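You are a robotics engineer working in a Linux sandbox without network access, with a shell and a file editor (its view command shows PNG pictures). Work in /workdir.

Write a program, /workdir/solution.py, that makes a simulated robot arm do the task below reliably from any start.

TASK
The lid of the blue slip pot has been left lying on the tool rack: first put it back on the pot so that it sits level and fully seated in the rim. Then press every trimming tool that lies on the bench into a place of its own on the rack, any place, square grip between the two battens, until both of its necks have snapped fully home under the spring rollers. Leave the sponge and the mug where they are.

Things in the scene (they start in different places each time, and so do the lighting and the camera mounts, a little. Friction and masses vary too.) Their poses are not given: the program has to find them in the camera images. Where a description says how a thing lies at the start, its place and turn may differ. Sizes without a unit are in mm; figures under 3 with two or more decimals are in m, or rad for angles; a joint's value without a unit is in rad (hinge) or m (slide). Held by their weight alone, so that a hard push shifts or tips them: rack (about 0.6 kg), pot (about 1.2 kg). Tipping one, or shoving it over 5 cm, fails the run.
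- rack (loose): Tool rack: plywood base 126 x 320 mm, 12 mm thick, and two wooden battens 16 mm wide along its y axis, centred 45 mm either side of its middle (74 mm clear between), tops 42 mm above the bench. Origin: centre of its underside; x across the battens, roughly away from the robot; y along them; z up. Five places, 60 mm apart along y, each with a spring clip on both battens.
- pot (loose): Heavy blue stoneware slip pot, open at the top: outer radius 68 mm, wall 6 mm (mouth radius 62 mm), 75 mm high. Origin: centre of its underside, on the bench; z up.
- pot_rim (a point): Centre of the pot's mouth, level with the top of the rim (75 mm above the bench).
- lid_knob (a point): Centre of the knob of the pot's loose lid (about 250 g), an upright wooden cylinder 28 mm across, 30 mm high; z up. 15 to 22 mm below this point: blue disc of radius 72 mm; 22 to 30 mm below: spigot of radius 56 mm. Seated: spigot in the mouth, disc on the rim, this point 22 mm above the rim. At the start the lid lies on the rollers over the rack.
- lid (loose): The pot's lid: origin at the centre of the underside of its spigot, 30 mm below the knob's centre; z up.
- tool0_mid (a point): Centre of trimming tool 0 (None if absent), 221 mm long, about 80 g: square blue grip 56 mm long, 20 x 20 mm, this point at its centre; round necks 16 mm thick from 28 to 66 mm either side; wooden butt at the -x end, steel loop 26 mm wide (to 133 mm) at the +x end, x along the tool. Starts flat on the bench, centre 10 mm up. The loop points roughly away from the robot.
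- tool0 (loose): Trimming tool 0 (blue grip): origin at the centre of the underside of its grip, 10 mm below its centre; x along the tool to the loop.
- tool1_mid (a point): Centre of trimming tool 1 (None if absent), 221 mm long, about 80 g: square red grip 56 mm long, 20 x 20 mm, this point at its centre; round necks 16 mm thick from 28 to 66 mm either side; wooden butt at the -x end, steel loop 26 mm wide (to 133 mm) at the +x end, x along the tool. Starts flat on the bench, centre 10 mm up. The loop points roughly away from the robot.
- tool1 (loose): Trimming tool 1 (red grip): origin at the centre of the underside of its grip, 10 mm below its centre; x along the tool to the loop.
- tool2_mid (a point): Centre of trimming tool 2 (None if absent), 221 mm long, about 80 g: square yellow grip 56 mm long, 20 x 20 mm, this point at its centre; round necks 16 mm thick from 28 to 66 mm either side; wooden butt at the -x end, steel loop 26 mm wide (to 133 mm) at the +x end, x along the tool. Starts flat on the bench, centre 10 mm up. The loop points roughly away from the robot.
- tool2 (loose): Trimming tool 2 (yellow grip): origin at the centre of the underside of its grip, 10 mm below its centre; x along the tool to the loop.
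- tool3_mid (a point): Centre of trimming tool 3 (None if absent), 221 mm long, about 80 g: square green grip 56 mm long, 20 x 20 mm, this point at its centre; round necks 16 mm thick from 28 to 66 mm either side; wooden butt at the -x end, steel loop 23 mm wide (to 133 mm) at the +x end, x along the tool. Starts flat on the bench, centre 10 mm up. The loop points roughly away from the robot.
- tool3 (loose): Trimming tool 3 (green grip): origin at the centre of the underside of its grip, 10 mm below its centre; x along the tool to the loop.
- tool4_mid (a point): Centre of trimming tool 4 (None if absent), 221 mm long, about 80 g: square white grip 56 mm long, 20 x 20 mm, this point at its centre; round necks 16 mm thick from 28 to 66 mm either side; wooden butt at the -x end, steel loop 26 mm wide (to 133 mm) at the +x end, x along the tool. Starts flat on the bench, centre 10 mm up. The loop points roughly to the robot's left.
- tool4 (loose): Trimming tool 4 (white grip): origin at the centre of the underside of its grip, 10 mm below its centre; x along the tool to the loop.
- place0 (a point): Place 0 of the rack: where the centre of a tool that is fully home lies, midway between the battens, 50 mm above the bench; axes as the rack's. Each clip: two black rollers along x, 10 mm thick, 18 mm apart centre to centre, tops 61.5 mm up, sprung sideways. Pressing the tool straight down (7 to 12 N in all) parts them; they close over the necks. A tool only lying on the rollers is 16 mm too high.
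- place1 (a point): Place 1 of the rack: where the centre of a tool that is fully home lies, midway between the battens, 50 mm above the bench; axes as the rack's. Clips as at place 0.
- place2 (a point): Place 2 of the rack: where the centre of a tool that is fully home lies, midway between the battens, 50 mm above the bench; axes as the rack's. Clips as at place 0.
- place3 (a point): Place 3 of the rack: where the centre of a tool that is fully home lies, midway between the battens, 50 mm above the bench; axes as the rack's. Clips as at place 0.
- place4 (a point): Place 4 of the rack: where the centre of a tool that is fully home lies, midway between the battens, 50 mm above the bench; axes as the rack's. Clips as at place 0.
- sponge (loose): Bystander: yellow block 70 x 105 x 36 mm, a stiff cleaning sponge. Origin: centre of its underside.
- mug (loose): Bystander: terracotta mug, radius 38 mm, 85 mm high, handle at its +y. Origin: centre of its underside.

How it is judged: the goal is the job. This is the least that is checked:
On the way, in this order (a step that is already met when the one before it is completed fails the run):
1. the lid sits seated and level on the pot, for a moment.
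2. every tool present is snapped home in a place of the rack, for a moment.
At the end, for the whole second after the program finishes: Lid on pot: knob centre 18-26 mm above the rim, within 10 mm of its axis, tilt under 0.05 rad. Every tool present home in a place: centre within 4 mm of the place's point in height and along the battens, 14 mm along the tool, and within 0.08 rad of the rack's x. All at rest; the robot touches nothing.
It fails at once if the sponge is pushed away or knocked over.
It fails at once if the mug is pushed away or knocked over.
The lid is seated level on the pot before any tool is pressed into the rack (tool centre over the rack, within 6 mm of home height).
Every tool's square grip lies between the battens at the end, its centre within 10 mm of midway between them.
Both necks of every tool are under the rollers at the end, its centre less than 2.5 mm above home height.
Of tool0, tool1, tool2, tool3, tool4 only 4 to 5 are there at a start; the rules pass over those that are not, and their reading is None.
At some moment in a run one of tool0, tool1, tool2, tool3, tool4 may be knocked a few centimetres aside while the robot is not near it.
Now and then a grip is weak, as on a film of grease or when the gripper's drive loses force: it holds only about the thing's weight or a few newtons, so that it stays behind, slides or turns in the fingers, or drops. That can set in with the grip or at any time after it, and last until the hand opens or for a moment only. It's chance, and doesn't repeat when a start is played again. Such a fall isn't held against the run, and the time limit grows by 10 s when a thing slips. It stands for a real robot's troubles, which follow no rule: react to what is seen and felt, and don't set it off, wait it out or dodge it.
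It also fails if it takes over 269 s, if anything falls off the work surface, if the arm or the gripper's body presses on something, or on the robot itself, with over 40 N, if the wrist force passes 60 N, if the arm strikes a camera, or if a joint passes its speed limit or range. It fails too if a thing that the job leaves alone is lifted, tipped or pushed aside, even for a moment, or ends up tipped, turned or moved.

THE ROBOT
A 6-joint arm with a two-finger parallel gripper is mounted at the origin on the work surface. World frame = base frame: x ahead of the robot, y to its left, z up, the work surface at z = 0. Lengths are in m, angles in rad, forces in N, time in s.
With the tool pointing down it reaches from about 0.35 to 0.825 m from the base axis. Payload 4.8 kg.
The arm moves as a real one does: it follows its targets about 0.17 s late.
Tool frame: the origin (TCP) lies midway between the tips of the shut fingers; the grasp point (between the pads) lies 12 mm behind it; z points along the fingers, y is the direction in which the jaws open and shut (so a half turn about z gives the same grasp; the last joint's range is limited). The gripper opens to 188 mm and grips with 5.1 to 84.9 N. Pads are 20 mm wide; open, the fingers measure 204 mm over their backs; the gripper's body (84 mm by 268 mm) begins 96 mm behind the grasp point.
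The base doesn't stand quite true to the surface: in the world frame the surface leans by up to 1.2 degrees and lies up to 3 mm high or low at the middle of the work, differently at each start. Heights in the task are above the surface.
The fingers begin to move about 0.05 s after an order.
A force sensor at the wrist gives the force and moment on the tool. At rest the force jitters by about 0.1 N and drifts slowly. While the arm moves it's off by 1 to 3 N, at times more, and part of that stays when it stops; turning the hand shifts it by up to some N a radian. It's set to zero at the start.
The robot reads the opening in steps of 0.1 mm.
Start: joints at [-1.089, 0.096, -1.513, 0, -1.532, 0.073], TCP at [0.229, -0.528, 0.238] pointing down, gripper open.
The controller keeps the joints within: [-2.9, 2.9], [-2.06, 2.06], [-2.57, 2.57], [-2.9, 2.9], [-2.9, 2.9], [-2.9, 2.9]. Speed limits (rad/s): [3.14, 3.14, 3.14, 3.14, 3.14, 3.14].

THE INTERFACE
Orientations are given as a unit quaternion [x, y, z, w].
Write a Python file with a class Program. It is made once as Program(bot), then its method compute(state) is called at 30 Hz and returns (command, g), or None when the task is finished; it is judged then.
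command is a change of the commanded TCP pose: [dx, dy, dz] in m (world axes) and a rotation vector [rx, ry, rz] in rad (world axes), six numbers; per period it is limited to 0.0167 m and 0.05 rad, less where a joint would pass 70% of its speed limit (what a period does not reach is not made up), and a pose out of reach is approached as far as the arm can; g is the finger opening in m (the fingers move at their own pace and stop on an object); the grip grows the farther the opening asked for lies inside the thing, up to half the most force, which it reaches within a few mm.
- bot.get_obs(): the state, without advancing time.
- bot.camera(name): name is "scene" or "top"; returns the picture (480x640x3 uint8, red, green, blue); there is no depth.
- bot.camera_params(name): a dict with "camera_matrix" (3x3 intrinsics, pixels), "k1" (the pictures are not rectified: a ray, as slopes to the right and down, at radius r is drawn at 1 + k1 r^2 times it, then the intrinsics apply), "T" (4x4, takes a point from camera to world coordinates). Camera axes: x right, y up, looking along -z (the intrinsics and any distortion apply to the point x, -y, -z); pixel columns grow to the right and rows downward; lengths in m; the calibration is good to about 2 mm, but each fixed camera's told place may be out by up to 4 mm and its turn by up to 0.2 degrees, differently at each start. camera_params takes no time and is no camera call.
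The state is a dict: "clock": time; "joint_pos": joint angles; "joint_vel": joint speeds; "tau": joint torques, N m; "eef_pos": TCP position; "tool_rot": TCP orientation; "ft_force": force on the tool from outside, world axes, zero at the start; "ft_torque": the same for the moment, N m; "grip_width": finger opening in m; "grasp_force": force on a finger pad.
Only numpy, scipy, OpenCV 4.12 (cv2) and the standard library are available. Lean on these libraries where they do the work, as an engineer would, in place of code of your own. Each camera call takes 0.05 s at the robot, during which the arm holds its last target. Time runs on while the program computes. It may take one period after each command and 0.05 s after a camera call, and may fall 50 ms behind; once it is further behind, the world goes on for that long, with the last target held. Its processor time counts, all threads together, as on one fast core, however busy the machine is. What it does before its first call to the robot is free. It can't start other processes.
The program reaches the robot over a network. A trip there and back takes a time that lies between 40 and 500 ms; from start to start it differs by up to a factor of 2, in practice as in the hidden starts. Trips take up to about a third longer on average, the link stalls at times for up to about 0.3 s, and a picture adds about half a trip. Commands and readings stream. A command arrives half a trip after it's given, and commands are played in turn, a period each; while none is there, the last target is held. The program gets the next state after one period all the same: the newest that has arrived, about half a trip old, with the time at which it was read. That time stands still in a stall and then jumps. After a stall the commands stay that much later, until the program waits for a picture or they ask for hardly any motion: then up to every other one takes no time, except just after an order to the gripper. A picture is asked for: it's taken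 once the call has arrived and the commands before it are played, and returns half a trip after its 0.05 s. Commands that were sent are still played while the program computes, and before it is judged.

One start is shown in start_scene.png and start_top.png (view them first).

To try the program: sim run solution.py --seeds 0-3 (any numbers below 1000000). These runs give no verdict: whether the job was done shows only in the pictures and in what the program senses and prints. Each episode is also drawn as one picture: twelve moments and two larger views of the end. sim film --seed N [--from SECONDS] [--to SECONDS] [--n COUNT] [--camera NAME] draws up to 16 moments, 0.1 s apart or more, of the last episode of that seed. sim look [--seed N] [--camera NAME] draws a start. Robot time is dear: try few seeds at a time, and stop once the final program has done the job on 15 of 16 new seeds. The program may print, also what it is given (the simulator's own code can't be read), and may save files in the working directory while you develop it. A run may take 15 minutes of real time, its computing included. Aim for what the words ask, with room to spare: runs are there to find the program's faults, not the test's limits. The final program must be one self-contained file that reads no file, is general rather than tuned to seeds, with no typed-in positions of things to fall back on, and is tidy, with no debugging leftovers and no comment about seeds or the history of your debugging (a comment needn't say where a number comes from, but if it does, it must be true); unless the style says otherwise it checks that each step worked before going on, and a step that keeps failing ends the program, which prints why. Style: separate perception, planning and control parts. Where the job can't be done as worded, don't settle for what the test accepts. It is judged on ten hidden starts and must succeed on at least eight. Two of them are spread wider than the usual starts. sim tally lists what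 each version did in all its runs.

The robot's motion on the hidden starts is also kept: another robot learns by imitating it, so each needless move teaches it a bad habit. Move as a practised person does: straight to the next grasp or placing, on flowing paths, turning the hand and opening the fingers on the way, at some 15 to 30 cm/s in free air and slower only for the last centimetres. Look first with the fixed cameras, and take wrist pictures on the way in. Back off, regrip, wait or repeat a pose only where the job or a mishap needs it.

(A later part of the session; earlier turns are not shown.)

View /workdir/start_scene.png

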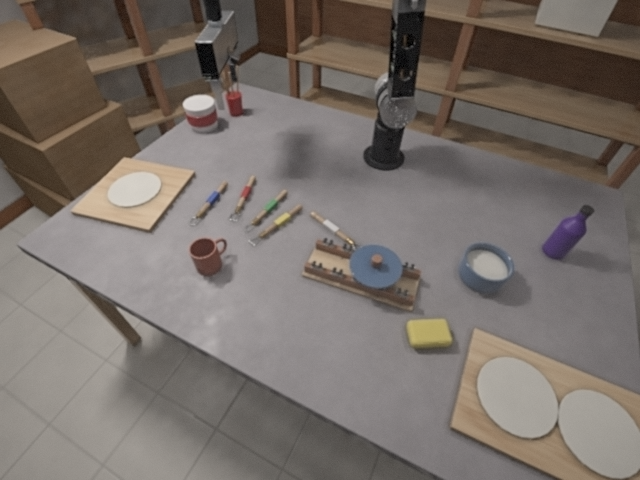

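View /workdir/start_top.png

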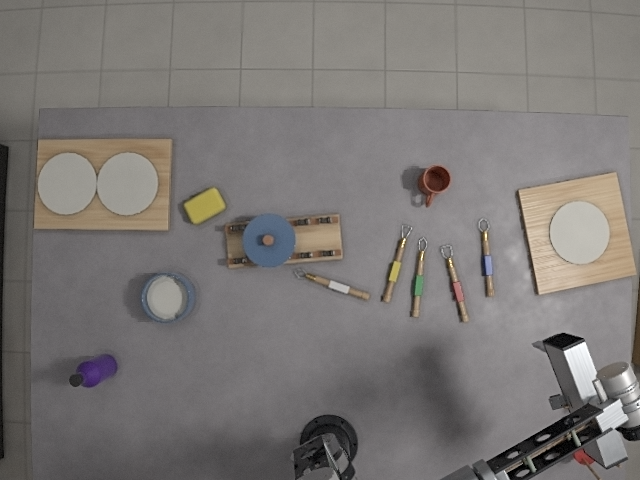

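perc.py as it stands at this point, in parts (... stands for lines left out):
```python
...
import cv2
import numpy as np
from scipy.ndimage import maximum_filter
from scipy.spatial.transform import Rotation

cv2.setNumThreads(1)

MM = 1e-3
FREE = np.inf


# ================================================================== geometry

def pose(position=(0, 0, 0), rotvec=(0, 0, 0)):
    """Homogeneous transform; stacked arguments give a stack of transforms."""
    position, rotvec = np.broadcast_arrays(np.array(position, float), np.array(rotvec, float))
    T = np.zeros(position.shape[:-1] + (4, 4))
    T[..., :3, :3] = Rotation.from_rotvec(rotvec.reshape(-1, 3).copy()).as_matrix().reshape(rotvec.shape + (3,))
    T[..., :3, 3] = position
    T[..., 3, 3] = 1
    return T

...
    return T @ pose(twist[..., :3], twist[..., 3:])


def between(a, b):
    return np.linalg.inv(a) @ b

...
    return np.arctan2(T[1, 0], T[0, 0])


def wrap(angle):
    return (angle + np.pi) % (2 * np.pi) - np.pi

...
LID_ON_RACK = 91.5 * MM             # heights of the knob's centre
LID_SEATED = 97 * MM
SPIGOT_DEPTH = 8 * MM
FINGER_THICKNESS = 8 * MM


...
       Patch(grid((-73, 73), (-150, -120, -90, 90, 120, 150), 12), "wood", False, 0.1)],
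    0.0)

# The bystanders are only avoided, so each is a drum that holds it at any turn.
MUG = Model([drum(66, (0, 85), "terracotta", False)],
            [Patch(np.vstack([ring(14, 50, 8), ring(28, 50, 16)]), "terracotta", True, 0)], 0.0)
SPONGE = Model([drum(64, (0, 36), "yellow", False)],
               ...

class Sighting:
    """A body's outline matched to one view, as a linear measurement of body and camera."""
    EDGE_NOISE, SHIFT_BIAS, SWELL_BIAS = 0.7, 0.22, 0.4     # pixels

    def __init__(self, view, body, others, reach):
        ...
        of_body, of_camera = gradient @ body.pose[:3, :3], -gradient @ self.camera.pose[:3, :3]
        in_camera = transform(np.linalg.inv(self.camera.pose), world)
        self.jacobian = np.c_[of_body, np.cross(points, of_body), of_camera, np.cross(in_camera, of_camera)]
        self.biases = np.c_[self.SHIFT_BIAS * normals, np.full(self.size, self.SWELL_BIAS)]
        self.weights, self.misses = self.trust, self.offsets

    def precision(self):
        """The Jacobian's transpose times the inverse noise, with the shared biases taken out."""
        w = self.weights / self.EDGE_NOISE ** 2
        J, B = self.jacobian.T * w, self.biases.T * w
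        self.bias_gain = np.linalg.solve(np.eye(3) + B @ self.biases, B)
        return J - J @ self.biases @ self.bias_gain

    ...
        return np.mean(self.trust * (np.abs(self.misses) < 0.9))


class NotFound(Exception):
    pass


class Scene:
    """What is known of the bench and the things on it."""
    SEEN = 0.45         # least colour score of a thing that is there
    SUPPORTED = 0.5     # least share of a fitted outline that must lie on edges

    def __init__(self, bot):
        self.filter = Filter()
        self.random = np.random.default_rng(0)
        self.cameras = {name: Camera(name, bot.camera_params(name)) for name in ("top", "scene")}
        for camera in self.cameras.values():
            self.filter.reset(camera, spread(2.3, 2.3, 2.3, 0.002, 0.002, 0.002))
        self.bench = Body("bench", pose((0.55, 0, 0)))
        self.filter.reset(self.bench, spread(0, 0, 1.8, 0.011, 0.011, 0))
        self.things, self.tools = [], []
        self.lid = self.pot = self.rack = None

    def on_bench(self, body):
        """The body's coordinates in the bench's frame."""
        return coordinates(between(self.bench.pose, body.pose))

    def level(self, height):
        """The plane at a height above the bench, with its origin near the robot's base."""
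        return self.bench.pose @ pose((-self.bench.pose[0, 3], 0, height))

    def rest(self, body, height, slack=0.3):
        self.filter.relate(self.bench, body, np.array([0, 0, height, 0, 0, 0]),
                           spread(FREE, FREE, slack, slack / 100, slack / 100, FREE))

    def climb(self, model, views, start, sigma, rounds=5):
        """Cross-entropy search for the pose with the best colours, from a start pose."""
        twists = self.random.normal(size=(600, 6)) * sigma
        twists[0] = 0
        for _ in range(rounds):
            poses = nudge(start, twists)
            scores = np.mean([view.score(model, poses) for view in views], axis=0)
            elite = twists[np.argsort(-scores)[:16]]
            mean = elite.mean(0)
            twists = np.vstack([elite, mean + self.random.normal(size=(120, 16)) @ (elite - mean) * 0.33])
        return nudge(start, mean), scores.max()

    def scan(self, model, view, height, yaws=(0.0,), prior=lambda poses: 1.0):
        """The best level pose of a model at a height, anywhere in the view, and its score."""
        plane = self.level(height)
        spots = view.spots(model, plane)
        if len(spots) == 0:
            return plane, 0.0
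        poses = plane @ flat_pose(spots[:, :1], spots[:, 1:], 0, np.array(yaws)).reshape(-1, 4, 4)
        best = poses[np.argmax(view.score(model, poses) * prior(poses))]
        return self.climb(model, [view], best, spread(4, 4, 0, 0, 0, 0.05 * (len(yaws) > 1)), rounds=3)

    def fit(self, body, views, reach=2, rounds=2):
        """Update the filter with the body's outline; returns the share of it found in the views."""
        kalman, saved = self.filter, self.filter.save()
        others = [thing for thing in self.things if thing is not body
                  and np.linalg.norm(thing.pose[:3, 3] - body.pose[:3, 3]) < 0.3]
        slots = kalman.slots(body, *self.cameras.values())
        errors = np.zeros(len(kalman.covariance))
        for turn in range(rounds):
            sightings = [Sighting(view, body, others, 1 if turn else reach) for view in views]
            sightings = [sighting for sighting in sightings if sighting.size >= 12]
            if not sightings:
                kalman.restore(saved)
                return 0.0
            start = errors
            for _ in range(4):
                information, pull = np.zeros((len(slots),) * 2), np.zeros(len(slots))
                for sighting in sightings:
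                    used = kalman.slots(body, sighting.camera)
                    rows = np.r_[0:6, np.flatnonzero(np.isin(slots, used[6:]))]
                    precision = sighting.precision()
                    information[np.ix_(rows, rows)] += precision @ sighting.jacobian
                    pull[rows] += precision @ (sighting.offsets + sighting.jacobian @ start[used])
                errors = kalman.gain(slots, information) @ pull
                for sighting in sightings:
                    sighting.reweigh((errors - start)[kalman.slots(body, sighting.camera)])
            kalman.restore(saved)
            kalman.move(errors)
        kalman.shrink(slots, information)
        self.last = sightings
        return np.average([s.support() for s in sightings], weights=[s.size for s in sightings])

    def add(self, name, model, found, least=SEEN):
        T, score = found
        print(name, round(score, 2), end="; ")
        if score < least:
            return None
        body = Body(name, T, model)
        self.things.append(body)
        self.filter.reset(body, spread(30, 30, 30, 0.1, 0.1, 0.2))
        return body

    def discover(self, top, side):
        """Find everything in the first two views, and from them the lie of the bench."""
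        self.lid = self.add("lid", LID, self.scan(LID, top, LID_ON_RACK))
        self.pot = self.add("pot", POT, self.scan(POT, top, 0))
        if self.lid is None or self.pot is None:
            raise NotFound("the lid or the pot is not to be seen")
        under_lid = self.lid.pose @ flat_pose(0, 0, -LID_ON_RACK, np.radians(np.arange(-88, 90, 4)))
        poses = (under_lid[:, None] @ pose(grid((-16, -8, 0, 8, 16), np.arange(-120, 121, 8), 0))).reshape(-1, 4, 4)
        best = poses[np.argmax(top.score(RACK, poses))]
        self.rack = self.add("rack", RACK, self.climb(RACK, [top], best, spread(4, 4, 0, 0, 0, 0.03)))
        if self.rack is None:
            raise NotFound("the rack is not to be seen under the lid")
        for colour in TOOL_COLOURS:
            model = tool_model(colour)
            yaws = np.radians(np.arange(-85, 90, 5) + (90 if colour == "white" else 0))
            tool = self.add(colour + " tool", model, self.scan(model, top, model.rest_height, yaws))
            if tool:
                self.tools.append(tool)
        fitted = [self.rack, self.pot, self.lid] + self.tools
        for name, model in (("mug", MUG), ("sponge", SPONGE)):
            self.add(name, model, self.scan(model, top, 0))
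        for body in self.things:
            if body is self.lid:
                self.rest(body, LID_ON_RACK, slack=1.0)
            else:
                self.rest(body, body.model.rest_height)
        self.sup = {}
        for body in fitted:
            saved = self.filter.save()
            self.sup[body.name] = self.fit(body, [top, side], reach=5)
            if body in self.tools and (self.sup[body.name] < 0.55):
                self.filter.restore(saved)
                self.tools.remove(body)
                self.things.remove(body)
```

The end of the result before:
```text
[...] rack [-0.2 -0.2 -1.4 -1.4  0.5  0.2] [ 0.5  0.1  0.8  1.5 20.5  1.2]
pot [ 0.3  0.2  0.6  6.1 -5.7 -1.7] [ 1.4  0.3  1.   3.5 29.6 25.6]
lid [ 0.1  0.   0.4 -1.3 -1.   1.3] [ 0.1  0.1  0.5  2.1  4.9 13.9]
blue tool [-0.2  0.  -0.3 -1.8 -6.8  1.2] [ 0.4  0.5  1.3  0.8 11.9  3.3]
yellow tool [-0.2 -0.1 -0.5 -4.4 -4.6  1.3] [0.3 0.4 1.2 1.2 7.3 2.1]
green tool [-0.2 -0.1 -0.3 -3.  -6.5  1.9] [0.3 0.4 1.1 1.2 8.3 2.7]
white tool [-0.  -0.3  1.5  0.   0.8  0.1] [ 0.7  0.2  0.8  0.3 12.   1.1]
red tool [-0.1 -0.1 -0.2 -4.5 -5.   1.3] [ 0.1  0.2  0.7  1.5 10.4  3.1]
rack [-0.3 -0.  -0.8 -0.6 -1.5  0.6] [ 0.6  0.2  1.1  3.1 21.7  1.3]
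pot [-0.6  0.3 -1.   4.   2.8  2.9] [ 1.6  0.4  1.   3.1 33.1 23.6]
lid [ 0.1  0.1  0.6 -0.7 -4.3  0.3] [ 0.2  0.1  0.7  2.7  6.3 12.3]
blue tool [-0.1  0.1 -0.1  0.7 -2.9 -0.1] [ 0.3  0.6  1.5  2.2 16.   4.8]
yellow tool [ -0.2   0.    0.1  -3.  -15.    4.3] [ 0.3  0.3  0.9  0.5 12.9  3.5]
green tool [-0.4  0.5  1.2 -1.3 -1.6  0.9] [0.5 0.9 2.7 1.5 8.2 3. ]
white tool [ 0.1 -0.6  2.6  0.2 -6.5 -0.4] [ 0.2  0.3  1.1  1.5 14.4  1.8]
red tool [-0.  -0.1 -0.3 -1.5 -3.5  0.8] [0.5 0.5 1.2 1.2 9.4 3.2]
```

```bash
cd /workdir; python3 - <<'E'
s=open('perc.py').read()
s=s[:s.index("class NotFound")]
s=s.replace("\nLUM = 0.2\n","").replace("LUM *","0.1 *")
s=s.replace("from scipy.spatial.transform","from scipy.spatial import cKDTree\nfrom scipy.spatial.transform")
s=s.replace("FREE = np.inf\n",'''FREE = np.inf
PERIOD = 1 / 30
TIME_LIMIT = 262.0


class Mishap(Exception):
    """A step went wrong; the job can be taken up again after a fresh look."""


class GiveUp(Exception):
    """The job cannot be finished."""
''')
s=s.replace("EDGE_NOISE, SHIFT_BIAS, SWELL_BIAS = 0.7, 0.22, 0.4     # pixels","EDGE_NOISE, SHIFT_BIAS, SWELL_BIAS, STRETCH_BIAS = 0.7, 0.22, 0.4, 0.2     # pixels")
s=s.replace("""        self.biases = np.c_[self.SHIFT_BIAS * normals, np.full(self.size, self.SWELL_BIAS)]
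""","""        (nx, ny), (px, py) = normals.T, ((at - at.mean(0)) / (np.ptp(at, axis=0).max() / 2 + 1)).T
        self.biases = np.c_[self.SHIFT_BIAS * normals, np.full(self.size, self.SWELL_BIAS),
                            self.STRETCH_BIAS * np.c_[nx * px, ny * py, nx * py + ny * px]]
""").replace("np.eye(3) + B @","np.eye(len(B)) + B @")
s=s.replace('''# The bystanders are only avoided, so each is a drum that holds it at any turn.
MUG = Model([drum(66,''','''# The bystanders are only avoided, so plain drums will do.
MUG = Model([drum(45,''')
s=s.replace("FINGER_THICKNESS = 8 * MM","FINGER_THICKNESS = 10 * MM")
s=s.replace("""def wrap(angle):""",'''def tilt(T):
    return np.arccos(min(T[2, 2], 1.0))


def wrap(angle):''')
s=s.replace("""def between(a, b):""",'''def raised(T, height):
    return pose((0, 0, height)) @ T


def between(a, b):''')
s+='''class Scene:
    """What is known of the bench and the things on it."""
    SEEN = 0.45         # least colour score of a thing that is there
    SUPPORTED = 0.5     # least share of a fitted outline that must lie on edges

    def __init__(self, bot):
        self.filter = Filter()
        self.random = np.random.default_rng(0)
        self.cameras = {name: Camera(name, bot.camera_params(name)) for name in ("top", "scene")}
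        for camera in self.cameras.values():
            self.filter.reset(camera, spread(2.3, 2.3, 2.3, 0.002, 0.002, 0.002))
        self.bench = Body("bench", pose((0.55, 0, 0)))
        self.filter.reset(self.bench, spread(0, 0, 1.8, 0.01, 0.01, 0))
        self.things, self.tools = [], []
        self.lid = self.pot = self.rack = None

    # -------------------------------------------------------------- queries

    def level(self, height):
        """The plane at a height above the bench, with its origin near the robot's base."""
        return self.bench.pose @ pose((-self.bench.pose[0, 3], 0, height))

    def height(self, body):
        return between(self.bench.pose, body.pose)[2, 3]

    def seat(self):
        return self.pot.pose @ pose((0, 0, LID_SEATED))

    def place(self, index):
        return self.rack.pose @ pose((0, PLACES[index], HOME_HEIGHT))

    def lid_seated(self):
        T = between(self.seat(), self.lid.pose)
        return np.hypot(*T[:2, 3]) < 8 * MM and abs(T[2, 3]) < 3.5 * MM and tilt(T) < 0.04

    def groove(self, tool):
        """The place in whose clips the tool lies, home or not; else None."""
        for index in range(len(PLACES)):
            x, y, z, _, _, yaw = coordinates(between(self.place(index), tool.pose))
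            if abs(x) < 11 * MM and abs(y) < 5 * MM and -6 * MM < z < 21 * MM and abs(np.sin(yaw)) < 0.08:
                return index
        return None

    def home(self, tool):
        index = self.groove(tool)
        if index is None:
            return False
        T = between(self.place(index), tool.pose)
        return T[2, 3] < 4.5 * MM and abs(T[2, 0]) < 0.09

    # ------------------------------------------------------------ searching

    def climb(self, model, views, start, sigma, rounds=5):
        """Cross-entropy search for the pose with the best colours, from a start pose."""
        twists = self.random.normal(size=(600, 6)) * sigma
        twists[0] = 0
        for _ in range(rounds):
            poses = nudge(start, twists)
            scores = np.mean([view.score(model, poses) for view in views], axis=0)
            elite = twists[np.argsort(-scores)[:16]]
            mean = elite.mean(0)
            twists = np.vstack([elite, mean + self.random.normal(size=(120, 16)) @ (elite - mean) * 0.33])
        return nudge(start, mean), scores.max()

    def scan(self, model, view, height, yaws=(0.0,), near=None):
        """The best level pose of a model at a height, anywhere in the view, and its score.
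        Poses close to `near` are favoured."""
        plane = self.level(height)
        spots = view.spots(model, plane)
        if len(spots) == 0:
            return plane, 0.0
        poses = plane @ flat_pose(spots[:, :1], spots[:, 1:], 0, np.array(yaws)).reshape(-1, 4, 4)
        scores = view.score(model, poses)
        if near is not None:
            distances = np.linalg.norm(poses[:, :2, 3] - near[:2, 3], axis=1)
            scores = scores * (1 + 0.05 * poses[:, :3, 0] @ near[:3, 0]) / (1 + (distances / 0.3) ** 2)
        sigma = spread(4, 4, 0, 0, 0, 0.05 * (len(yaws) > 1))
        return self.climb(model, [view], poses[np.argmax(scores)], sigma, rounds=3)

    def fit(self, body, views, reach=2, rounds=2):
        """Update the filter with the body's outline; returns the share of it found in the views."""
        kalman, saved = self.filter, self.filter.save()
        others = [thing for thing in self.things if thing is not body
                  and np.linalg.norm(thing.pose[:3, 3] - body.pose[:3, 3]) < 0.3]
        slots = kalman.slots(body, *self.cameras.values())
        errors = np.zeros(len(kalman.covariance))
        for turn in range(rounds):
            sightings = [Sighting(view, body, others, 1 if turn else reach) for view in views]
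            sightings = [sighting for sighting in sightings if sighting.size >= Sighting.LEAST_SIZE]
            if not sightings:
                kalman.restore(saved)
                return 0.0
            start = errors
            for _ in range(4):
                information, pull = np.zeros((len(slots),) * 2), np.zeros(len(slots))
                for sighting in sightings:
                    used = kalman.slots(body, sighting.camera)
                    rows = np.flatnonzero(np.isin(slots, used))
                    precision = sighting.precision()
                    information[np.ix_(rows, rows)] += precision @ sighting.jacobian
                    pull[rows] += precision @ (sighting.offsets + sighting.jacobian @ start[used])
                errors = kalman.gain(slots, information) @ pull
                for sighting in sightings:
                    sighting.reweigh((errors - start)[kalman.slots(body, sighting.camera)])
            kalman.restore(saved)
            kalman.move(errors)
        kalman.shrink(slots, information)
        return np.average([s.support() for s in sightings], weights=[s.size for s in sightings])

    def refit(self, body, views, sigma, start=None, reach=2, rounds=2):
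        """Fit a body that may have moved by sigma; nothing changes unless the outline is found."""
        saved = self.filter.save()
        if start is not None:
            body.pose = start
        self.filter.loosen(body, sigma)
        if self.fit(body, views, reach, rounds) >= self.SUPPORTED:
            return True
        self.filter.restore(saved)
        return False

    def rest(self, body, height, slack=0.3):
        """Take in that the body lies level at a height above the bench, within slack mm."""
        self.filter.relate(self.bench, body, np.array([0, 0, height, 0, 0, 0]),
                           spread(FREE, FREE, slack, slack / 100, slack / 100, FREE))

    def add(self, name, model, found, height, slack=0.3):
        T, score = found
        if score < self.SEEN:
            return None
        body = Body(name, T, model)
        self.things.append(body)
        self.filter.reset(body, spread(30, 30, 30, 0.1, 0.1, 0.1 if model is not LID else 0))
        self.rest(body, height, slack)
        return body

    def discover(self, top, side):
        """Find everything in the first two views, and from them the lie of the bench."""
        self.lid = self.add("lid", LID, self.scan(LID, top, LID_ON_RACK), LID_ON_RACK, slack=1.0)
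        self.pot = self.add("pot", POT, self.scan(POT, top, 0), 0)
        if self.lid is None or self.pot is None:
            raise GiveUp("the lid or the pot is not to be seen")
        turns = self.lid.pose @ flat_pose(0, 0, -LID_ON_RACK, np.radians(np.arange(-88, 90, 4)))
        poses = (turns[:, None] @ pose(grid(np.arange(-24, 25, 8), np.arange(-128, 129, 8), 0))).reshape(-1, 4, 4)
        best = poses[np.argmax(top.score(RACK, poses))]
        self.rack = self.add("rack", RACK, self.climb(RACK, [top], best, spread(4, 4, 0, 0, 0, 0.03)), 0)
        if self.rack is None:
            raise GiveUp("the rack is not to be seen under the lid")
        self.add("mug", MUG, self.scan(MUG, top, 0), 0)
        self.add("sponge", SPONGE, self.scan(SPONGE, top, 0), 0)
        candidates = []
        for colour in TOOL_COLOURS:
            model = tool_model(colour)
            yaws = np.radians(np.arange(-85, 90, 5) + (90 if colour == "white" else 0))
            found = self.scan(model, top, model.rest_height, yaws)
            candidates.append(self.add(colour + " tool", model, found, model.rest_height))
        for body in (self.rack, self.lid, self.pot):
            self.fit(body, [top, side], reach=5)
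        for tool in filter(None, candidates):
            if self.refit(tool, [top, side], np.zeros(6), reach=4):
                self.tools.append(tool)
            else:
                self.things.remove(tool)
        if len(self.tools) < 4:
            raise GiveUp(f"only {len(self.tools)} tools are to be seen")

    # ------------------------------------------------------------- tracking

    def shows(self, view, body):
        return view.score(body.model, body.pose[None])[0] > 0.7 * self.SEEN

    def track(self, tool, view):
        """Follow a tool that lies on the bench in one view; False if it is not to be seen."""
        saved, before = self.filter.save(), tool.pose
        slide = spread(10, 10, 0, 0, 0, 0.1)
        if self.refit(tool, [view], slide) and self.shows(view, tool):
            change = coordinates(between(before, tool.pose))
            if np.hypot(*change[:2]) < 2.5 * MM and abs(change[5]) < 0.04:
                self.filter.restore(saved)
            return True
        self.filter.restore(saved)
        yaws = heading(before) + np.radians(np.arange(-80, 81, 5))
        T, score = self.scan(tool.model, view, tool.model.rest_height, yaws, before)
        nearby = np.linalg.norm(T[:3, 3] - before[:3, 3]) < 0.15
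        return nearby and score > 1.3 * self.SEEN and self.refit(tool, [view], slide, start=T)

    def track_rack(self, views):
        if not self.refit(self.rack, views, spread(1.5, 1.5, 0, 0, 0, 0.01), reach=3):
            sigma = spread(12, 12, 0, 0, 0, 0.08)
            T, score = self.climb(RACK, views[:1], self.rack.pose, sigma)
            if score > self.SEEN:
                self.refit(self.rack, views, sigma, start=T)

    def inspect(self, body, views):
        """Measure a thing that was put in place, in two views; False if they do not show it."""
        sigma = spread(5, 5, 8, 0.1, 0.1, 0) if body is self.lid else spread(5, 2, 10, 0, 0.15, 0.02)
        return self.refit(body, views, sigma, reach=4, rounds=3) and any(self.shows(v, body) for v in views)

    def relocate(self, body, top, side):
        """Find a thing that fell, however it lies; False if it is not to be seen."""
        model, is_lid = body.model, body is self.lid
        yaws = (0.0,) if is_lid else np.radians(np.arange(0, 360, 5))
        T, _ = self.scan(model, top, model.rest_height + 25 * MM, yaws, body.pose)
        ray = top.camera.pose[:3, 3] - T[:3, 3]
        lifts = pose(np.outer(np.arange(-27, 85, 3) * MM, ray / ray[2]))
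        leans = np.arange(-6, 7) * 0.09
        leans = grid(leans[::2], leans[::2], 0) / MM if is_lid else grid(0, leans, 0) / MM
        poses = ((lifts @ T)[:, None] @ pose(rotvec=leans)).reshape(-1, 4, 4)
        best = poses[np.argmax(top.score(model, poses) + side.score(model, poses))]
        sigma = spread(4, 4, 4, 0.1, 0.1, 0) if is_lid else spread(4, 3, 3, 0, 0.06, 0.04)
        T, score = self.climb(model, [top, side], best, sigma)
        if score < self.SEEN * 0.8 or not self.refit(body, [top, side], 4 * sigma, start=T, reach=3, rounds=3):
            return False
        if self.height(body) < model.rest_height + 4 * MM and tilt(between(self.bench.pose, body.pose)) < 0.06:
            self.filter.loosen(body, spread(0, 0, 2, 0.05, 0.05, 0))
            self.rest(body, model.rest_height)
        return True

    def clamp(self, body, hand):
        """The shut jaws have centred and squared the body; returns its pose in the hand."""
        x, _, z, _, pitch, yaw = coordinates(between(hand, body.pose))
        squared = pose((x, 0, z), (0, pitch, 0)) @ flat_pose(0, 0, 0, np.pi * round(yaw / np.pi))
        body.pose = hand @ squared
        self.filter.reset(body, spread(0, 0.3, 0, 0.004, 0, 0.004))
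        return squared

    def check_held(self, body, side):
        """Whether the body still sits in the hand as it was taken. If so, seeing it there
        also ties the cameras to the arm."""
        saved, before = self.filter.save(), body.pose
        found = self.refit(body, [side], spread(0.7, 0, 3, 0, 0.1, 0), reach=4)
        change = coordinates(between(before, body.pose))
        self.filter.restore(saved)
        if not found or abs(change[2]) > 4 * MM or abs(change[4]) > 0.08:
            return False
        return self.refit(body, [side], spread(0.4, 0, 0.4, 0, 0, 0), reach=4)

    def find_held(self, body, top, side):
        """Measure a body that slid or turned between the pads; False if it is not to be seen."""
        sigma = spread(3, 0, 5, 0, 0.25, 0)
        T, _ = self.climb(body.model, [top, side], body.pose, sigma)
        return self.refit(body, [side], sigma, start=T, rounds=3)


# ================================================================== planning

CLEARANCE = 20 * MM         # above obstacles on the way
TRAVEL_SPEED, LIFT_SPEED, TURN_SPEED = 0.27, 0.18, 1.2
WRIST_RANGE = 2.7

Grasp = namedtuple("Grasp", "hand opening margin")


def progress(duration, easing):
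    """Share of a move done after each period: steady speed between eased ends."""
    steady, ends = max(1, round(duration / PERIOD)), max(3, round(easing / PERIOD))
    speeds = np.convolve(np.ones(steady), np.hanning(ends + 2)[1:-1])
    return np.cumsum(speeds) / speeds.sum()


def wrist_angle(T):
    """How far the hand is turned from the arm's plane."""
    return wrap(heading(T) - np.arctan2(T[1, 3], T[0, 3]))


def blend(start, goal, shares):
    """Poses on the straight line between two, turning the way that the wrist's range allows."""
    yaws = [np.arctan2(T[1, 3], T[0, 3]) + wrist_angle(T) for T in (start, goal)]
    leans = [Rotation.from_matrix((flat_pose(0, 0, 0, -yaw) @ T)[:3, :3]).as_rotvec()
             for yaw, T in zip(yaws, (start, goal))]
    weights = np.c_[1 - shares, shares]
    x, y, z = (weights @ [start[:3, 3], goal[:3, 3]]).T
    return flat_pose(x, y, z, weights @ yaws) @ pose(rotvec=weights @ leans)


def duration(start, goal, speed):
    path = blend(start, goal, np.linspace(0, 1, 3))
    turn = 2 * Rotation.from_matrix(between(path[0], path[1])[:3, :3]).magnitude()
    return max(np.linalg.norm(goal[:3, 3] - start[:3, 3]) / speed, turn / TURN_SPEED)


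def straight_path(start, goal, speed):
    return blend(start, goal, progress(max(duration(start, goal, speed), 0.15), 0.25))


class Planner:
    def __init__(self, scene):
        self.scene = scene

    def obstacles(self, but=None):
        """Points along the top outlines of all solids."""
        points = []
        for thing in self.scene.things:
            for vertices, _ in thing.solids() if thing is not but else ():
                hull = cv2.convexHull(vertices[:, :2].astype(np.float32))[:, 0]
                loop = np.vstack([hull, hull[:1]])
                run = np.r_[0, np.cumsum(np.linalg.norm(np.diff(loop, axis=0), axis=1))]
                stations = np.arange(0, run[-1], 3 * MM)
                points.append(np.c_[np.interp(stations, run, loop[:, 0]), np.interp(stations, run, loop[:, 1]),
                                    np.full(len(stations), vertices[:, 2].max())])
        return np.vstack(points)

    def floor(self, poses, load):
        """The least height of the hand at each pose that clears the bench and all on it."""
        points = grid((-11, 11), (-35, 0, 35), 0)
        if load is not None:
            body, in_hand = load
            underside = (np.vstack([ring(72, -30), ring(36, -30, 8)]) if body is self.scene.lid
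                         else grid(np.linspace(-88, 133, 12), 0, -10))
            points = np.vstack([points, transform(in_hand, underside)])
        swept = transform(poses, points)
        obstacles = self.obstacles(but=load and load[0])
        neighbours = cKDTree(obstacles[:, :2]).query_ball_point(swept[..., :2].reshape(-1, 2), 30 * MM)
        bench = swept[..., 2] - transform(np.linalg.inv(self.scene.bench.pose), swept)[..., 2]
        tops = np.reshape([obstacles[near, 2].max(initial=-1.0) for near in neighbours], bench.shape)
        return poses[:, 2, 3] + np.max(np.maximum(tops, bench) + CLEARANCE - swept[..., 2], axis=1)

    def arch(self, start, goal, load=None):
        """Hand poses for a move over the obstacles: rise, crossing and descent overlap as far
        as the obstacles allow."""
        z0, z1 = start[2, 3], goal[2, 3]
        stations = np.linspace(0, 1, 21)
        floor = self.floor(blend(start, goal, stations), load)
        top = max(floor.max(), z0, z1)
        crossing = progress(max(duration(start, raised(goal, z0 - z1), TRAVEL_SPEED), 0.2), 0.45)
        needed = np.interp(crossing, stations, floor) - CLEARANCE / 3
        length = np.linalg.norm(goal[:2, 3] - start[:2, 3]) + 0.13 * abs(wrap(heading(goal) - heading(start)))
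        leaving = (crossing * length > 1.5 * MM) & (needed > z0)
        arriving = ((1 - crossing) * length > 1.5 * MM) & (needed > z1)
        ticks = np.arange(len(crossing))

        def at(shares, tick):
            return np.interp(tick, np.arange(len(shares)), shares, left=0.0)

        rise = progress((top - z0) / LIFT_SPEED, 0.3)
        delay = next(wait for wait in range(len(rise))
                     if np.all((z0 + (top - z0) * at(rise, ticks + wait) >= needed)[leaving]))
        for onset in range(max(0, len(rise) - delay - 4), len(crossing) + len(rise)):
            fall = progress(max((top - z1) / LIFT_SPEED, (len(crossing) - onset) * PERIOD - 0.35), 0.35)
            if np.all((top - (top - z1) * at(fall, ticks - onset) >= needed)[arriving]):
                break
        ticks = np.arange(max(len(rise), delay + len(crossing), (delay + onset + len(fall)) * (top > z1 + MM)))
        path = blend(start, goal, at(crossing, ticks - delay))
        path[:, 2, 3] = z0 + (top - z0) * at(rise, ticks) - (top - z1) * at(fall, ticks - delay - onset)
        path[-1] = goal
        return path

    def side_gaps(self, tool, points, along, tip):
        """Free room to the right and the left of the grip, for fingertips at a spot on it."""
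        local = transform(np.linalg.inv(tool.pose), points)
        y = local[(np.abs(local[:, 0] - along) < 15 * MM) & (local[:, 2] > tip - MM), 1]
        return np.array([(-y[y <= 0]).min(initial=0.1), y[y > 0].min(initial=0.1)]) - GRIP_WIDTH / 2

    def grasp(self, body):
        """The grasp that leaves the fingers most room, the middle of the grip being preferred."""
        if body is self.scene.lid:
            return Grasp(body.pose @ pose((0, 0, -6 * MM)), KNOB_WIDTH + 32 * MM, 16 * MM)
        points, options = self.obstacles(but=body), []
        for along, tip in grid((0, -7, 7, -14, 14), (-3, 1), 0)[:, :2]:
            room = np.clip((self.side_gaps(body, points, along, tip) - FINGER_THICKNESS) / 2, 0, 12 * MM)
            hand = body.pose @ pose((along, (room[1] - room[0]) / 2, tip))
            merit = min(room.min(), 7 * MM) - 0.1 * abs(along) - 0.5 * tip
            options.append((merit, Grasp(hand, GRIP_WIDTH + room.sum(), room.min())))
        best = max(options, key=lambda option: option[0])[1]
        if abs(wrist_angle(best.hand)) > WRIST_RANGE:
            return best._replace(hand=best.hand @ flat_pose(0, 0, 0, np.pi))
        return best

    def way_out(self, tool):
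        """The sideways shift that takes a hemmed-in tool away from its nearest neighbour."""
        right, left = self.side_gaps(tool, self.obstacles(but=tool), 0, -3 * MM)
        return tool.pose[:3, 1] * 25 * MM * (1 if left > right else -1)

    def next_thing(self, hand):
        """The lid first; then a tool that lies on something, or else the nearest with room."""
        scene = self.scene
        if not scene.lid_seated():
            return scene.lid

        def cost(tool):
            distance = np.linalg.norm(tool.pose[:2, 3] - hand[:2, 3])
            lying_high = scene.height(tool) > tool.model.rest_height + 6 * MM
            return distance - 2 * lying_high - 150 * min(self.grasp(tool).margin, 6 * MM)

        return min((tool for tool in scene.tools if not scene.home(tool)), key=cost, default=None)

    def free_place(self, tool):
        """Places are filled towards the waiting tools, so that none is carried over another."""
        scene = self.scene
        others = [other for other in scene.tools if other is not tool]
        axes = np.vstack([transform(other.pose, grid(np.linspace(-88, 133, 23), 0, 0)) for other in others])
        free = [index for index in range(len(PLACES)) if not np.any(np.all(
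            np.abs(transform(np.linalg.inv(scene.place(index)), axes)) < (0.14, 0.03, 0.03), axis=1))]
        if not free:
            raise GiveUp("no place of the rack is free")
        waiting = [other for other in others if scene.groove(other) is None]
        centre = np.mean([other.pose[:3, 3] for other in waiting or [tool]], axis=0)
        free.sort(key=lambda index: np.linalg.norm(scene.place(index)[:3, 3] - centre))
        return free[min(len(waiting), len(free) - 1)]

    def lookout(self, hand, spot):
        """A hand pose from which the arm hides a spot from neither camera."""
        bearing = np.arctan2(spot[1], spot[0])
        bearing += 0.7 if bearing < -0.25 else -0.7
        radius = np.clip(np.hypot(*hand[:2, 3]) - 0.1, 0.4, 0.5)
        return flat_pose(radius * np.cos(bearing), radius * np.sin(bearing), 0.15, bearing)


# =================================================================== control

class Arm:
    """Streams poses of the hand (fingertips' frame, z up) to the robot. Moves are generators
    that yield one command a period."""
    FLIP = pose(rotvec=(np.pi, 0, 0))
    BUMP_FORCE = 25.0

    def __init__(self, state):
        self.read(state)
        self.command, self.opening = self.hand, state["grip_width"]
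        self.velocity, self.held_width = np.zeros(6), None

    def read(self, state):
        self.clock, self.width, self.grip_force = state["clock"], state["grip_width"], state["grasp_force"]
        self.force, self.torque = np.array(state["ft_force"]), np.array(state["ft_torque"])
        self.joint_speed = np.abs(state["joint_vel"]).max()
        self.hand = pose(state["eef_pos"], Rotation.from_quat(state["tool_rot"]).as_rotvec()) @ self.FLIP

    def step(self, target):
        shift = target[:3, 3] - self.command[:3, 3]
        turn = Rotation.from_matrix(target[:3, :3] @ self.command[:3, :3].T).as_rotvec()
        shift = shift / max(1.0, np.linalg.norm(shift) / 0.016)
        turn = turn / max(1.0, np.linalg.norm(turn) / 0.048)
        self.velocity, self.command = np.r_[shift, turn], self.moved(shift, turn)
        yield self.velocity, self.opening

    def moved(self, shift, turn):
        T = pose(rotvec=turn) @ self.command
        T[:3, 3] = self.command[:3, 3] + shift
        return T

    def wait(self, periods):
        for _ in range(periods):
            yield from self.step(self.command)

    def wait_until(self, condition, patience):
        deadline = self.clock + patience
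        while not condition() and self.clock < deadline:
            yield from self.step(self.command)
        return condition()

    def settle(self):
        """Come to rest in free air and take the measured pose as the commanded one."""
        yield from self.wait(6)
        if (yield from self.wait_until(self.at_rest(), 1.5)):
            self.command = self.hand

    def at_rest(self):
        return lambda: self.joint_speed < 0.012 and np.linalg.norm(self.hand[:3, 3] - self.command[:3, 3]) < 15 * MM

    def arrive(self, within):
        yield from self.wait_until(lambda: np.linalg.norm(self.hand[:3, 3] - self.command[:3, 3]) < within, 0.8)

    def check_load(self):
        if self.held_width is not None and self.width < self.held_width - 5.5 * MM:
            raise Mishap("it slipped out of the fingers")

    def brake(self):
        velocity = self.velocity
        for share in (0.8, 0.6, 0.4, 0.2):
            yield from self.step(self.moved(share * velocity[:3], share * velocity[3:]))

    def follow(self, path, opening=None, bump=BUMP_FORCE):
        """Play a path. The fingers go to `opening` once the hand is well on its way."""
        start, rest_force = self.command[:3, 3], self.force
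        for target in path:
            if opening is not None and np.linalg.norm(target[:2, 3] - start[:2]) > 30 * MM:
                self.opening = opening
            yield from self.step(target)
            self.check_load()
            push = self.force - rest_force
            if np.linalg.norm(push) > bump and push @ self.velocity[:3] <= 0:
                yield from self.recoil(3 * MM * push / np.linalg.norm(push))
                raise Mishap("the hand bumped into something")
        if opening is not None:
            self.opening = opening

    def recoil(self, shift):
        """Take the command back to where the hand really is, plus a shift."""
        target = pose(shift) @ self.hand
        for _ in range(3):
            yield from self.step(target)

    def feel_down(self, goal, stop, overshoot, soft_above=FREE, rest_force=None):
        """Sink towards and past the goal until stop(height, force) holds; returns the height
        above the goal then, or None if `overshoot` was used up. The arm is stiff and answers
        late, so the command may lead the hand only a little, and a little more while it is
        higher than `soft_above`, where nothing hard is to be met."""
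        rest_force = self.force if rest_force is None else rest_force
        up, deadline = goal[:3, 2], self.clock + 10.0
        while self.clock < deadline:
            height, push = up @ (self.hand[:3, 3] - goal[:3, 3]), self.force - rest_force
            if stop(height, push @ up):
                return height
            if height < -overshoot:
                break
            lowest = min(height - 3 * MM, max(height - 6 * MM, soft_above - 3 * MM))
            sink = np.clip(0.5 * (up @ (self.command[:3, 3] - goal[:3, 3]) - lowest), 0, 0.025 * PERIOD)
            across = push @ goal[:3, 1]
            give = 0.3 * MM * PERIOD * (across - np.clip(across, -1.5, 1.5))
            yield from self.step(pose(give * goal[:3, 1] - sink * up) @ self.command)
            self.check_load()
        return None


# ====================================================================== task

class Task:
    ATTEMPTS = 6            # per thing
    HARD_STOP = 18.0        # N; more than the rollers can resist

    def __init__(self, bot):
        self.bot, self.arm = bot, Arm(bot.get_obs())
        self.scene = Scene(bot)
        self.planner = Planner(self.scene)
        self.load = None            # the held body and its pose in the hand
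        self.taken_at = None        # where the hand took it
        self.unchecked = []         # put in place by feel, not yet seen there
        self.in_step = False        # whether the commanded pose has been matched to the arm's

    def run(self):
        scene, attempts = self.scene, Counter()
        scene.discover(self.look("top"), self.look("scene"))
        while True:
            body = self.planner.next_thing(self.arm.command)
            if body is None:
                yield from self.survey(scene.rack.pose[:3, 3])
                if self.planner.next_thing(self.arm.command) is None:
                    print(f"Done: the lid is on the pot and {len(scene.tools)} tools are in the rack.")
                    return
                continue
            attempts[body] += 1
            if attempts[body] > self.ATTEMPTS:
                raise GiveUp(f"the {body.name} is still not in place after {self.ATTEMPTS} attempts")
            try:
                yield from self.job(body)
            except Mishap as mishap:
                print(f"{self.arm.clock:.1f} s, {body.name}: {mishap}")
                yield from self.recover(body)

    def job(self, body):
        if body is self.scene.lid:
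            yield from self.pick(body)
            yield from self.seat_lid()
        elif self.scene.groove(body) is not None:
            yield from self.push_home(body)
        elif self.planner.grasp(body).margin < 2 * MM:
            yield from self.drag_clear(body)
        else:
            yield from self.pick(body)
            yield from self.press(body)

    # -------------------------------------------------------------- helpers

    def look(self, name):
        image = self.bot.camera(name)
        self.arm.read(self.bot.get_obs())
        self.carry_along()
        hand = [(transform(self.arm.hand, part.vertices), part) for part in hand_parts(self.arm.width)]
        return View(self.scene.cameras[name], image, hand)

    def carry_along(self):
        if self.load:
            self.load[0].pose = self.arm.hand @ self.load[1]

    def hand_for(self, body_pose):
        return body_pose @ np.linalg.inv(self.load[1])

    def travel(self, goal, opening=None):
        yield from self.arm.follow(self.planner.arch(self.arm.command, goal, self.load), opening)

    def slide(self, goal, speed=0.08, bump=10.0):
        yield from self.arm.follow(straight_path(self.arm.command, goal, speed), bump=bump)

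    def let_go(self):
        self.carry_along()
        self.arm.opening = self.arm.held_width + 18 * MM
        self.load = self.arm.held_width = None
        yield from self.arm.wait(1)

    def wait_open(self):
        arm = self.arm
        if not (yield from arm.wait_until(lambda: arm.width > arm.opening - 8 * MM, 1.5)):
            raise Mishap("the fingers do not open")

    def release(self):
        """Open the fingers, and meanwhile see whether the waiting tools are where they were."""
        scene = self.scene
        yield from self.let_go()
        top = self.look("top")
        for tool in scene.tools:
            if scene.height(tool) < tool.model.rest_height + 2 * MM:
                scene.track(tool, top)
        yield from self.wait_open()

    def review(self, top, side):
        """Follow the rack, and check by eye what was put in place by feel."""
        scene = self.scene
        scene.track_rack([top])
        for body in list(self.unchecked):
            saved = scene.filter.save()
            seen = scene.inspect(body, [top, side])
            if seen:
                self.unchecked.remove(body)
            if not seen or (scene.lid_seated() if body is scene.lid else scene.home(body)):
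                scene.filter.restore(saved)

    def survey(self, spot, lost=None):
        """Move the arm out of the way and look everything over with both cameras."""
        scene = self.scene
        yield from self.travel(self.planner.lookout(self.arm.command, spot))
        yield from self.arm.settle()
        top, side = self.look("top"), self.look("scene")
        scene.track_rack([top])
        if lost is scene.lid:
            scene.refit(scene.pot, [top, side], spread(3, 3, 0, 0, 0, 0), reach=4)
        if lost is not None and not scene.relocate(lost, top, side):
            raise GiveUp(f"the {lost.name} is not to be seen")
        for body in [scene.lid] + scene.tools:
            if body is lost:
                continue
            if body is not scene.lid and scene.height(body) < body.model.rest_height + 2 * MM:
                seen = scene.track(body, top)
            else:
                seen = scene.inspect(body, [top, side])
            if not seen and not scene.relocate(body, top, side):
                print(f"The {body.name} is hidden; it is taken to be where it was left.")
        self.unchecked = []

    def recover(self, body):
        arm, scene = self.arm, self.scene
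        yield from arm.brake()
        if self.load and arm.width > arm.held_width - 5.5 * MM:
            yield from self.put_back()
        elif self.load:
            self.carry_along()
            self.load = arm.held_width = None
        yield from self.survey(body.pose[:3, 3], lost=body)

    def put_back(self):
        """Lay a badly held thing down where it was taken."""
        try:
            yield from self.travel(raised(self.taken_at, 50 * MM))
            yield from self.arm.arrive(2 * MM)
            yield from self.arm.feel_down(self.taken_at, lambda height, force: force > 10.0, 0.0, 15 * MM)
            yield from self.arm.recoil(np.zeros(3))
        except Mishap as mishap:
            print(f"{self.arm.clock:.1f} s, putting it back: {mishap}")
        yield from self.let_go()
        yield from self.arm.wait(8)

    # ---------------------------------------------------------------- steps

    def pick(self, body):
        arm, scene = self.arm, self.scene
        is_lid = body is scene.lid
        width, hover = (KNOB_WIDTH, 38 * MM) if is_lid else (GRIP_WIDTH, 34 * MM)
        grasp = self.planner.grasp(body)
        yield from self.travel(grasp.hand @ pose((0, 0, hover)), grasp.opening)
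        if not self.in_step:
            yield from arm.settle()
            self.in_step = True
        sure, side = True, None
        if not is_lid:
            side = self.look("scene")
            sure = scene.height(body) < body.model.rest_height + 2 * MM and scene.track(body, side)
            grasp = self.planner.grasp(body)
            above = grasp.hand @ pose((0, 0, hover))
            if duration(arm.command, above, 0.05) > 0.08:
                yield from self.travel(above, grasp.opening)
        if sure and grasp.margin > 5 * MM:
            yield from self.slide(grasp.hand)
        else:
            yield from self.slide(grasp.hand @ pose((0, 0, 22 * MM)))
            blocked = yield from arm.feel_down(grasp.hand, lambda height, force: force > 6.0, -3 * MM)
            if blocked is not None:
                yield from arm.recoil(np.array([0, 0, 3 * MM]))
                raise Mishap("a finger landed on something")
        yield from arm.arrive(5 * MM)
        arm.opening = width - 12 * MM
        yield from arm.wait(1)
        if not is_lid:
            self.review(self.look("top"), side)
        gripped = yield from arm.wait_until(lambda: arm.grip_force > 15.0 or arm.width < width - 6 * MM, 0.9)
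        if not gripped or abs(arm.width - width) > 5 * MM or not (is_lid or scene.lid_seated()):
            arm.opening = grasp.opening
            yield from self.wait_open()
            raise Mishap("no firm grip" if is_lid or scene.lid_seated() else "the lid is not seated after all")
        arm.held_width, self.taken_at = width, arm.hand
        self.load = body, scene.clamp(body, arm.hand)

    def bring_over(self, target, hover):
        """Carry the load to above its target, and see how it sits in the hand by now."""
        arm, scene, body = self.arm, self.scene, self.load[0]
        yield from self.travel(raised(self.hand_for(target), hover))
        yield from arm.arrive(2.5 * MM)
        side = self.look("scene")
        arm.check_load()
        if not scene.check_held(body, side):
            found = scene.find_held(body, self.look("top"), side)
            if not found or tilt(between(arm.hand, body.pose)) > 0.5:
                raise Mishap("it turned in the fingers")
        self.load = body, between(arm.hand, body.pose)

    def seat_lid(self):
        arm, scene, lid = self.arm, self.scene, self.scene.lid
        yield from self.bring_over(scene.seat(), 26 * MM)
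        rest_force, rest_torque = arm.force, arm.torque
        seat = scene.seat()
        for _ in range(5):
            goal = self.hand_for(seat)
            yield from self.slide(raised(goal, SPIGOT_DEPTH + 3 * MM), 0.06)
            height = yield from arm.feel_down(goal, lambda height, force: force > 3.5, 12 * MM, rest_force=rest_force)
            if height is None:
                raise Mishap("the pot was not felt")
            moment = arm.torque - rest_torque
            yield from arm.recoil(np.zeros(3))
            if height < SPIGOT_DEPTH / 2:
                break
            away = np.array([moment[1], -moment[0], 0])      # the spigot stands on the rim
            seat = pose(4 * MM * away / max(np.linalg.norm(away), 1e-6)) @ seat
        else:
            raise Mishap("the spigot does not go into the mouth")
        yield from self.release()
        lid.pose = scene.seat() @ pose(np.clip(between(scene.seat(), lid.pose)[:3, 3], -4 * MM, 4 * MM) * (1, 1, 0))
        self.unchecked.append(lid)

    def at_stop(self, height, force):
        return force > self.HARD_STOP

    def press(self, tool):
        arm, scene = self.arm, self.scene
        index = self.planner.free_place(tool)
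        place = lambda: scene.place(index)
        if abs(wrist_angle(self.hand_for(place()))) > WRIST_RANGE:
            place = lambda: scene.place(index) @ flat_pose(0, 0, 0, np.pi)
        yield from self.bring_over(place(), 40 * MM)
        rest_force, goal = arm.force, self.hand_for(place())
        yield from self.slide(raised(goal, ON_ROLLERS + 2 * MM), 0.06, bump=self.HARD_STOP)
        height = yield from arm.feel_down(goal, self.at_stop, 6 * MM, 2 * MM, rest_force)
        yield from arm.recoil(np.zeros(3))
        if height is not None and height > 4 * MM:
            raise Mishap("it does not go between the rollers")
        yield from self.release()
        if height is None:
            print(f"{arm.clock:.1f} s, {tool.name}: the fingers slid down it while pressing")
        self.left_in(tool, place(), 0.0 if height is not None else ON_ROLLERS)

    def left_in(self, tool, place, height):
        along = np.clip(between(place, tool.pose)[0, 3], -9 * MM, 9 * MM)
        tool.pose = place @ pose((along, 0, height))
        if tool not in self.unchecked:
            self.unchecked.append(tool)

    def touch_top(self, tool, top, stop, overshoot, soft_above=FREE):
        """Bring the shut fingertips down on the middle of a tool's grip."""
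        arm = self.arm
        if abs(wrist_angle(top)) > np.pi / 2:
            top = top @ flat_pose(0, 0, 0, np.pi)
        standoff = tool.pose[2, 3] + GRIP_WIDTH / 2 - top[2, 3]
        yield from self.travel(raised(top, standoff + 18 * MM))
        yield from arm.arrive(6 * MM)
        arm.opening = 2 * MM
        yield from arm.wait_until(lambda: arm.width < 12 * MM, 1.5)
        rest_force = arm.force
        yield from self.slide(raised(top, standoff + 4 * MM), 0.06)
        height = yield from arm.feel_down(top, stop, overshoot, soft_above, rest_force)
        yield from arm.recoil(np.zeros(3))
        return height

    def push_home(self, tool):
        """Finish a tool that lies on the rollers with a push of the fingertips."""
        place = self.scene.place(self.scene.groove(tool))
        if tool.pose[:3, 0] @ place[:3, 0] < 0:
            place = place @ flat_pose(0, 0, 0, np.pi)
        height = yield from self.touch_top(tool, place @ pose((0, 0, GRIP_WIDTH / 2)), self.at_stop, 8 * MM, 5 * MM)
        if height is None or height > 6 * MM:
            raise Mishap("it does not go home when pushed")
        self.left_in(tool, place, 0.0)

    def drag_clear(self, tool):
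        """Draw a tool that leaves no room for a finger away from its neighbour."""
        shift = self.planner.way_out(tool)
        top = tool.pose @ pose((0, 0, GRIP_WIDTH / 2))
        if (yield from self.touch_top(tool, top, lambda height, force: force > 4.0, 8 * MM)) is not None:
            yield from self.slide(pose(shift) @ self.arm.command, 0.04, bump=20.0)
        yield from self.survey(tool.pose[:3, 3], lost=tool)


class Program:
    def __init__(self, bot):
        self.task = Task(bot)
        self.steps = self.task.run()

    def compute(self, state):
        self.task.arm.read(state)
        try:
            if state["clock"] > TIME_LIMIT:
                raise GiveUp("time is up")
            return next(self.steps, None)
        except (GiveUp, Mishap) as reason:
            print(f"Stopped: {reason}.")
            return None
'''
s=s.replace("0.4, 0.2     # pixels","0.4, 0.2     # pixels\n    LEAST_SIZE = 12")
open('solution.py','w').write(s)
E
cat > mkdev.py <<'E'
# builds dev.py = solution.py + logging (+ optional fault injection file)
import sys
s=open('solution.py').read()+'''

import pickle,time,os,inspect
_LOG={'ticks':[],'pics':[],'ev':[]}
def _w(cls,name):
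    f=getattr(cls,name)
    def g(self,*a,**k):
        t=time.process_time(); b=a[0] if a and isinstance(a[0],Body) else None; T=b.pose if b else None
        r=f(self,*a,**k)
        ch=np.round(coordinates(between(T,b.pose))*1e3,1) if b else ''
        _LOG['ev'].append('%.2f %s %s %s -> %s %s (%d ms)'%(_P.task.arm.clock,name,b.name if b else '',[v.camera.name for x in a for v in (x if isinstance(x,list) else [x]) if isinstance(v,View)],np.round(r,2) if isinstance(r,float) else (r if isinstance(r,(bool,np.bool_)) else ''),ch,1e3*(time.process_time()-t)))
        return r
    setattr(cls,name,g)
for n in('fit','track','track_rack','inspect','relocate','check_held','find_held','discover'): _w(Scene,n)
for n in('arch','next_thing'): _w(Planner,n)
_look=Task.look
def look(self,name):
    cam=self.bot.camera; box=[]
    class Bot:
        def camera(s,n): box.append(cam(n)); return box[0]
        get_obs=self.bot.get_obs
    b=self.bot; self.bot=Bot(); v=_look(self,name); self.bot=b
    _LOG['pics'].append(dict(t=self.arm.clock,name=name,im=box[0],hand=self.arm.hand,width=self.arm.width,names=[x.name for x in self.scene.filter.bodies],saved=self.scene.filter.save(),things=[x.name for x in self.scene.things]))
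    return v
Task.look=look
_fd=Arm.feel_down
def fd(self,goal,*a,**k):
    r=yield from _fd(self,goal,*a,**k); _LOG['ev'].append('%.2f feel -> %s F %s off %s'%(self.clock,None if r is None else round(r*1e3,1),np.round(self.force,1),np.round(coordinates(between(goal,self.hand))*1e3,1))); return r
Arm.feel_down=fd
_Prog=Program
class Program(_Prog):
    def __init__(self,bot):
        global _P; _P=self
        np.set_printoptions(suppress=True,linewidth=200)
        _LOG['params']={n:bot.camera_params(n) for n in('top','scene')}
        super().__init__(bot)
    def compute(self,st):
        try: r=super().compute(st)
        except Exception:
            import traceback; print(traceback.format_exc()); r=None
        g=self.steps; names=[]
        while g is not None: names.append(g.__name__); g=g.gi_yieldfrom
        a=self.task.arm
        _LOG['ticks'].append((st,a.command,a.opening,'/'.join(names[2:-1])))
        if r is None:
            k='%05d'%int(abs(_LOG['params']['top']['T'][0,3]*1e7)%1e5); print('log',k)
            _LOG['final']=self.task.scene.filter.save()
            pickle.dump(_LOG,open('logs/%s.pkl'%k,'wb'))
        return r
'''
if len(sys.argv)>1: s+=open(sys.argv[1]).read()
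open('dev.py','w').write(s)
E
cat > show.py <<'E'
import pickle,sys,numpy as np
np.set_printoptions(precision=1,suppress=True,linewidth=200)
L=pickle.load(open('logs/%s.pkl'%sys.argv[1],'rb'))
if len(sys.argv)==2: print('\n'.join(L['ev']))
else:
    a,b,k=map(float,sys.argv[2:5])
    for i,(st,c,g,n) in enumerate(L['ticks']):
        if a<=st['clock']<=b and i%k==0: print('%.2f'%st['clock'],st['eef_pos']*1e3,(c[:3,3]-st['eef_pos'])*1e3,st['ft_force'],'%.1f %.1f'%(st['grip_width']*1e3,st['grasp_force']),n)
E
python3 mkdev.py; sim run dev.py --seeds 5
```

```text
seed 5: ran (1.42 s)
  peaks (forces smoothed over 0.04 s; joint_speed as a share of its limit): {'wrist_N': 0.09, 'joint_speed': 0.0}
  printed:
    Traceback (most recent call last):
      File "/workdir/dev.py", line 1286, in compute
        try: r=super().compute(st)
               ~~~~~~~~~~~~~~~^^^^
      File "/workdir/dev.py", line 1245, in compute
        return next(self.steps, None)
      File "/workdir/dev.py", line 968, in run
        scene.discover(self.look("top"), self.look("scene"))
                       ~~~~~~~~~^^^^^^^
      File "/workdir/dev.py", line 1270, in look
        b=self.bot; self.bot=Bot(); v=_look(self,name); self.bot=b
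                                      ~~~~~^^^^^^^^^^^
      File "/workdir/dev.py", line 1002, in look
        self.arm.read(self.bot.get_obs())
                      ~~~~~~~~~~~~~~~~^^
    TypeError: make.<locals>.<lambda>() takes 0 positional arguments but 1 was given
    
    log 45333
1 run
```

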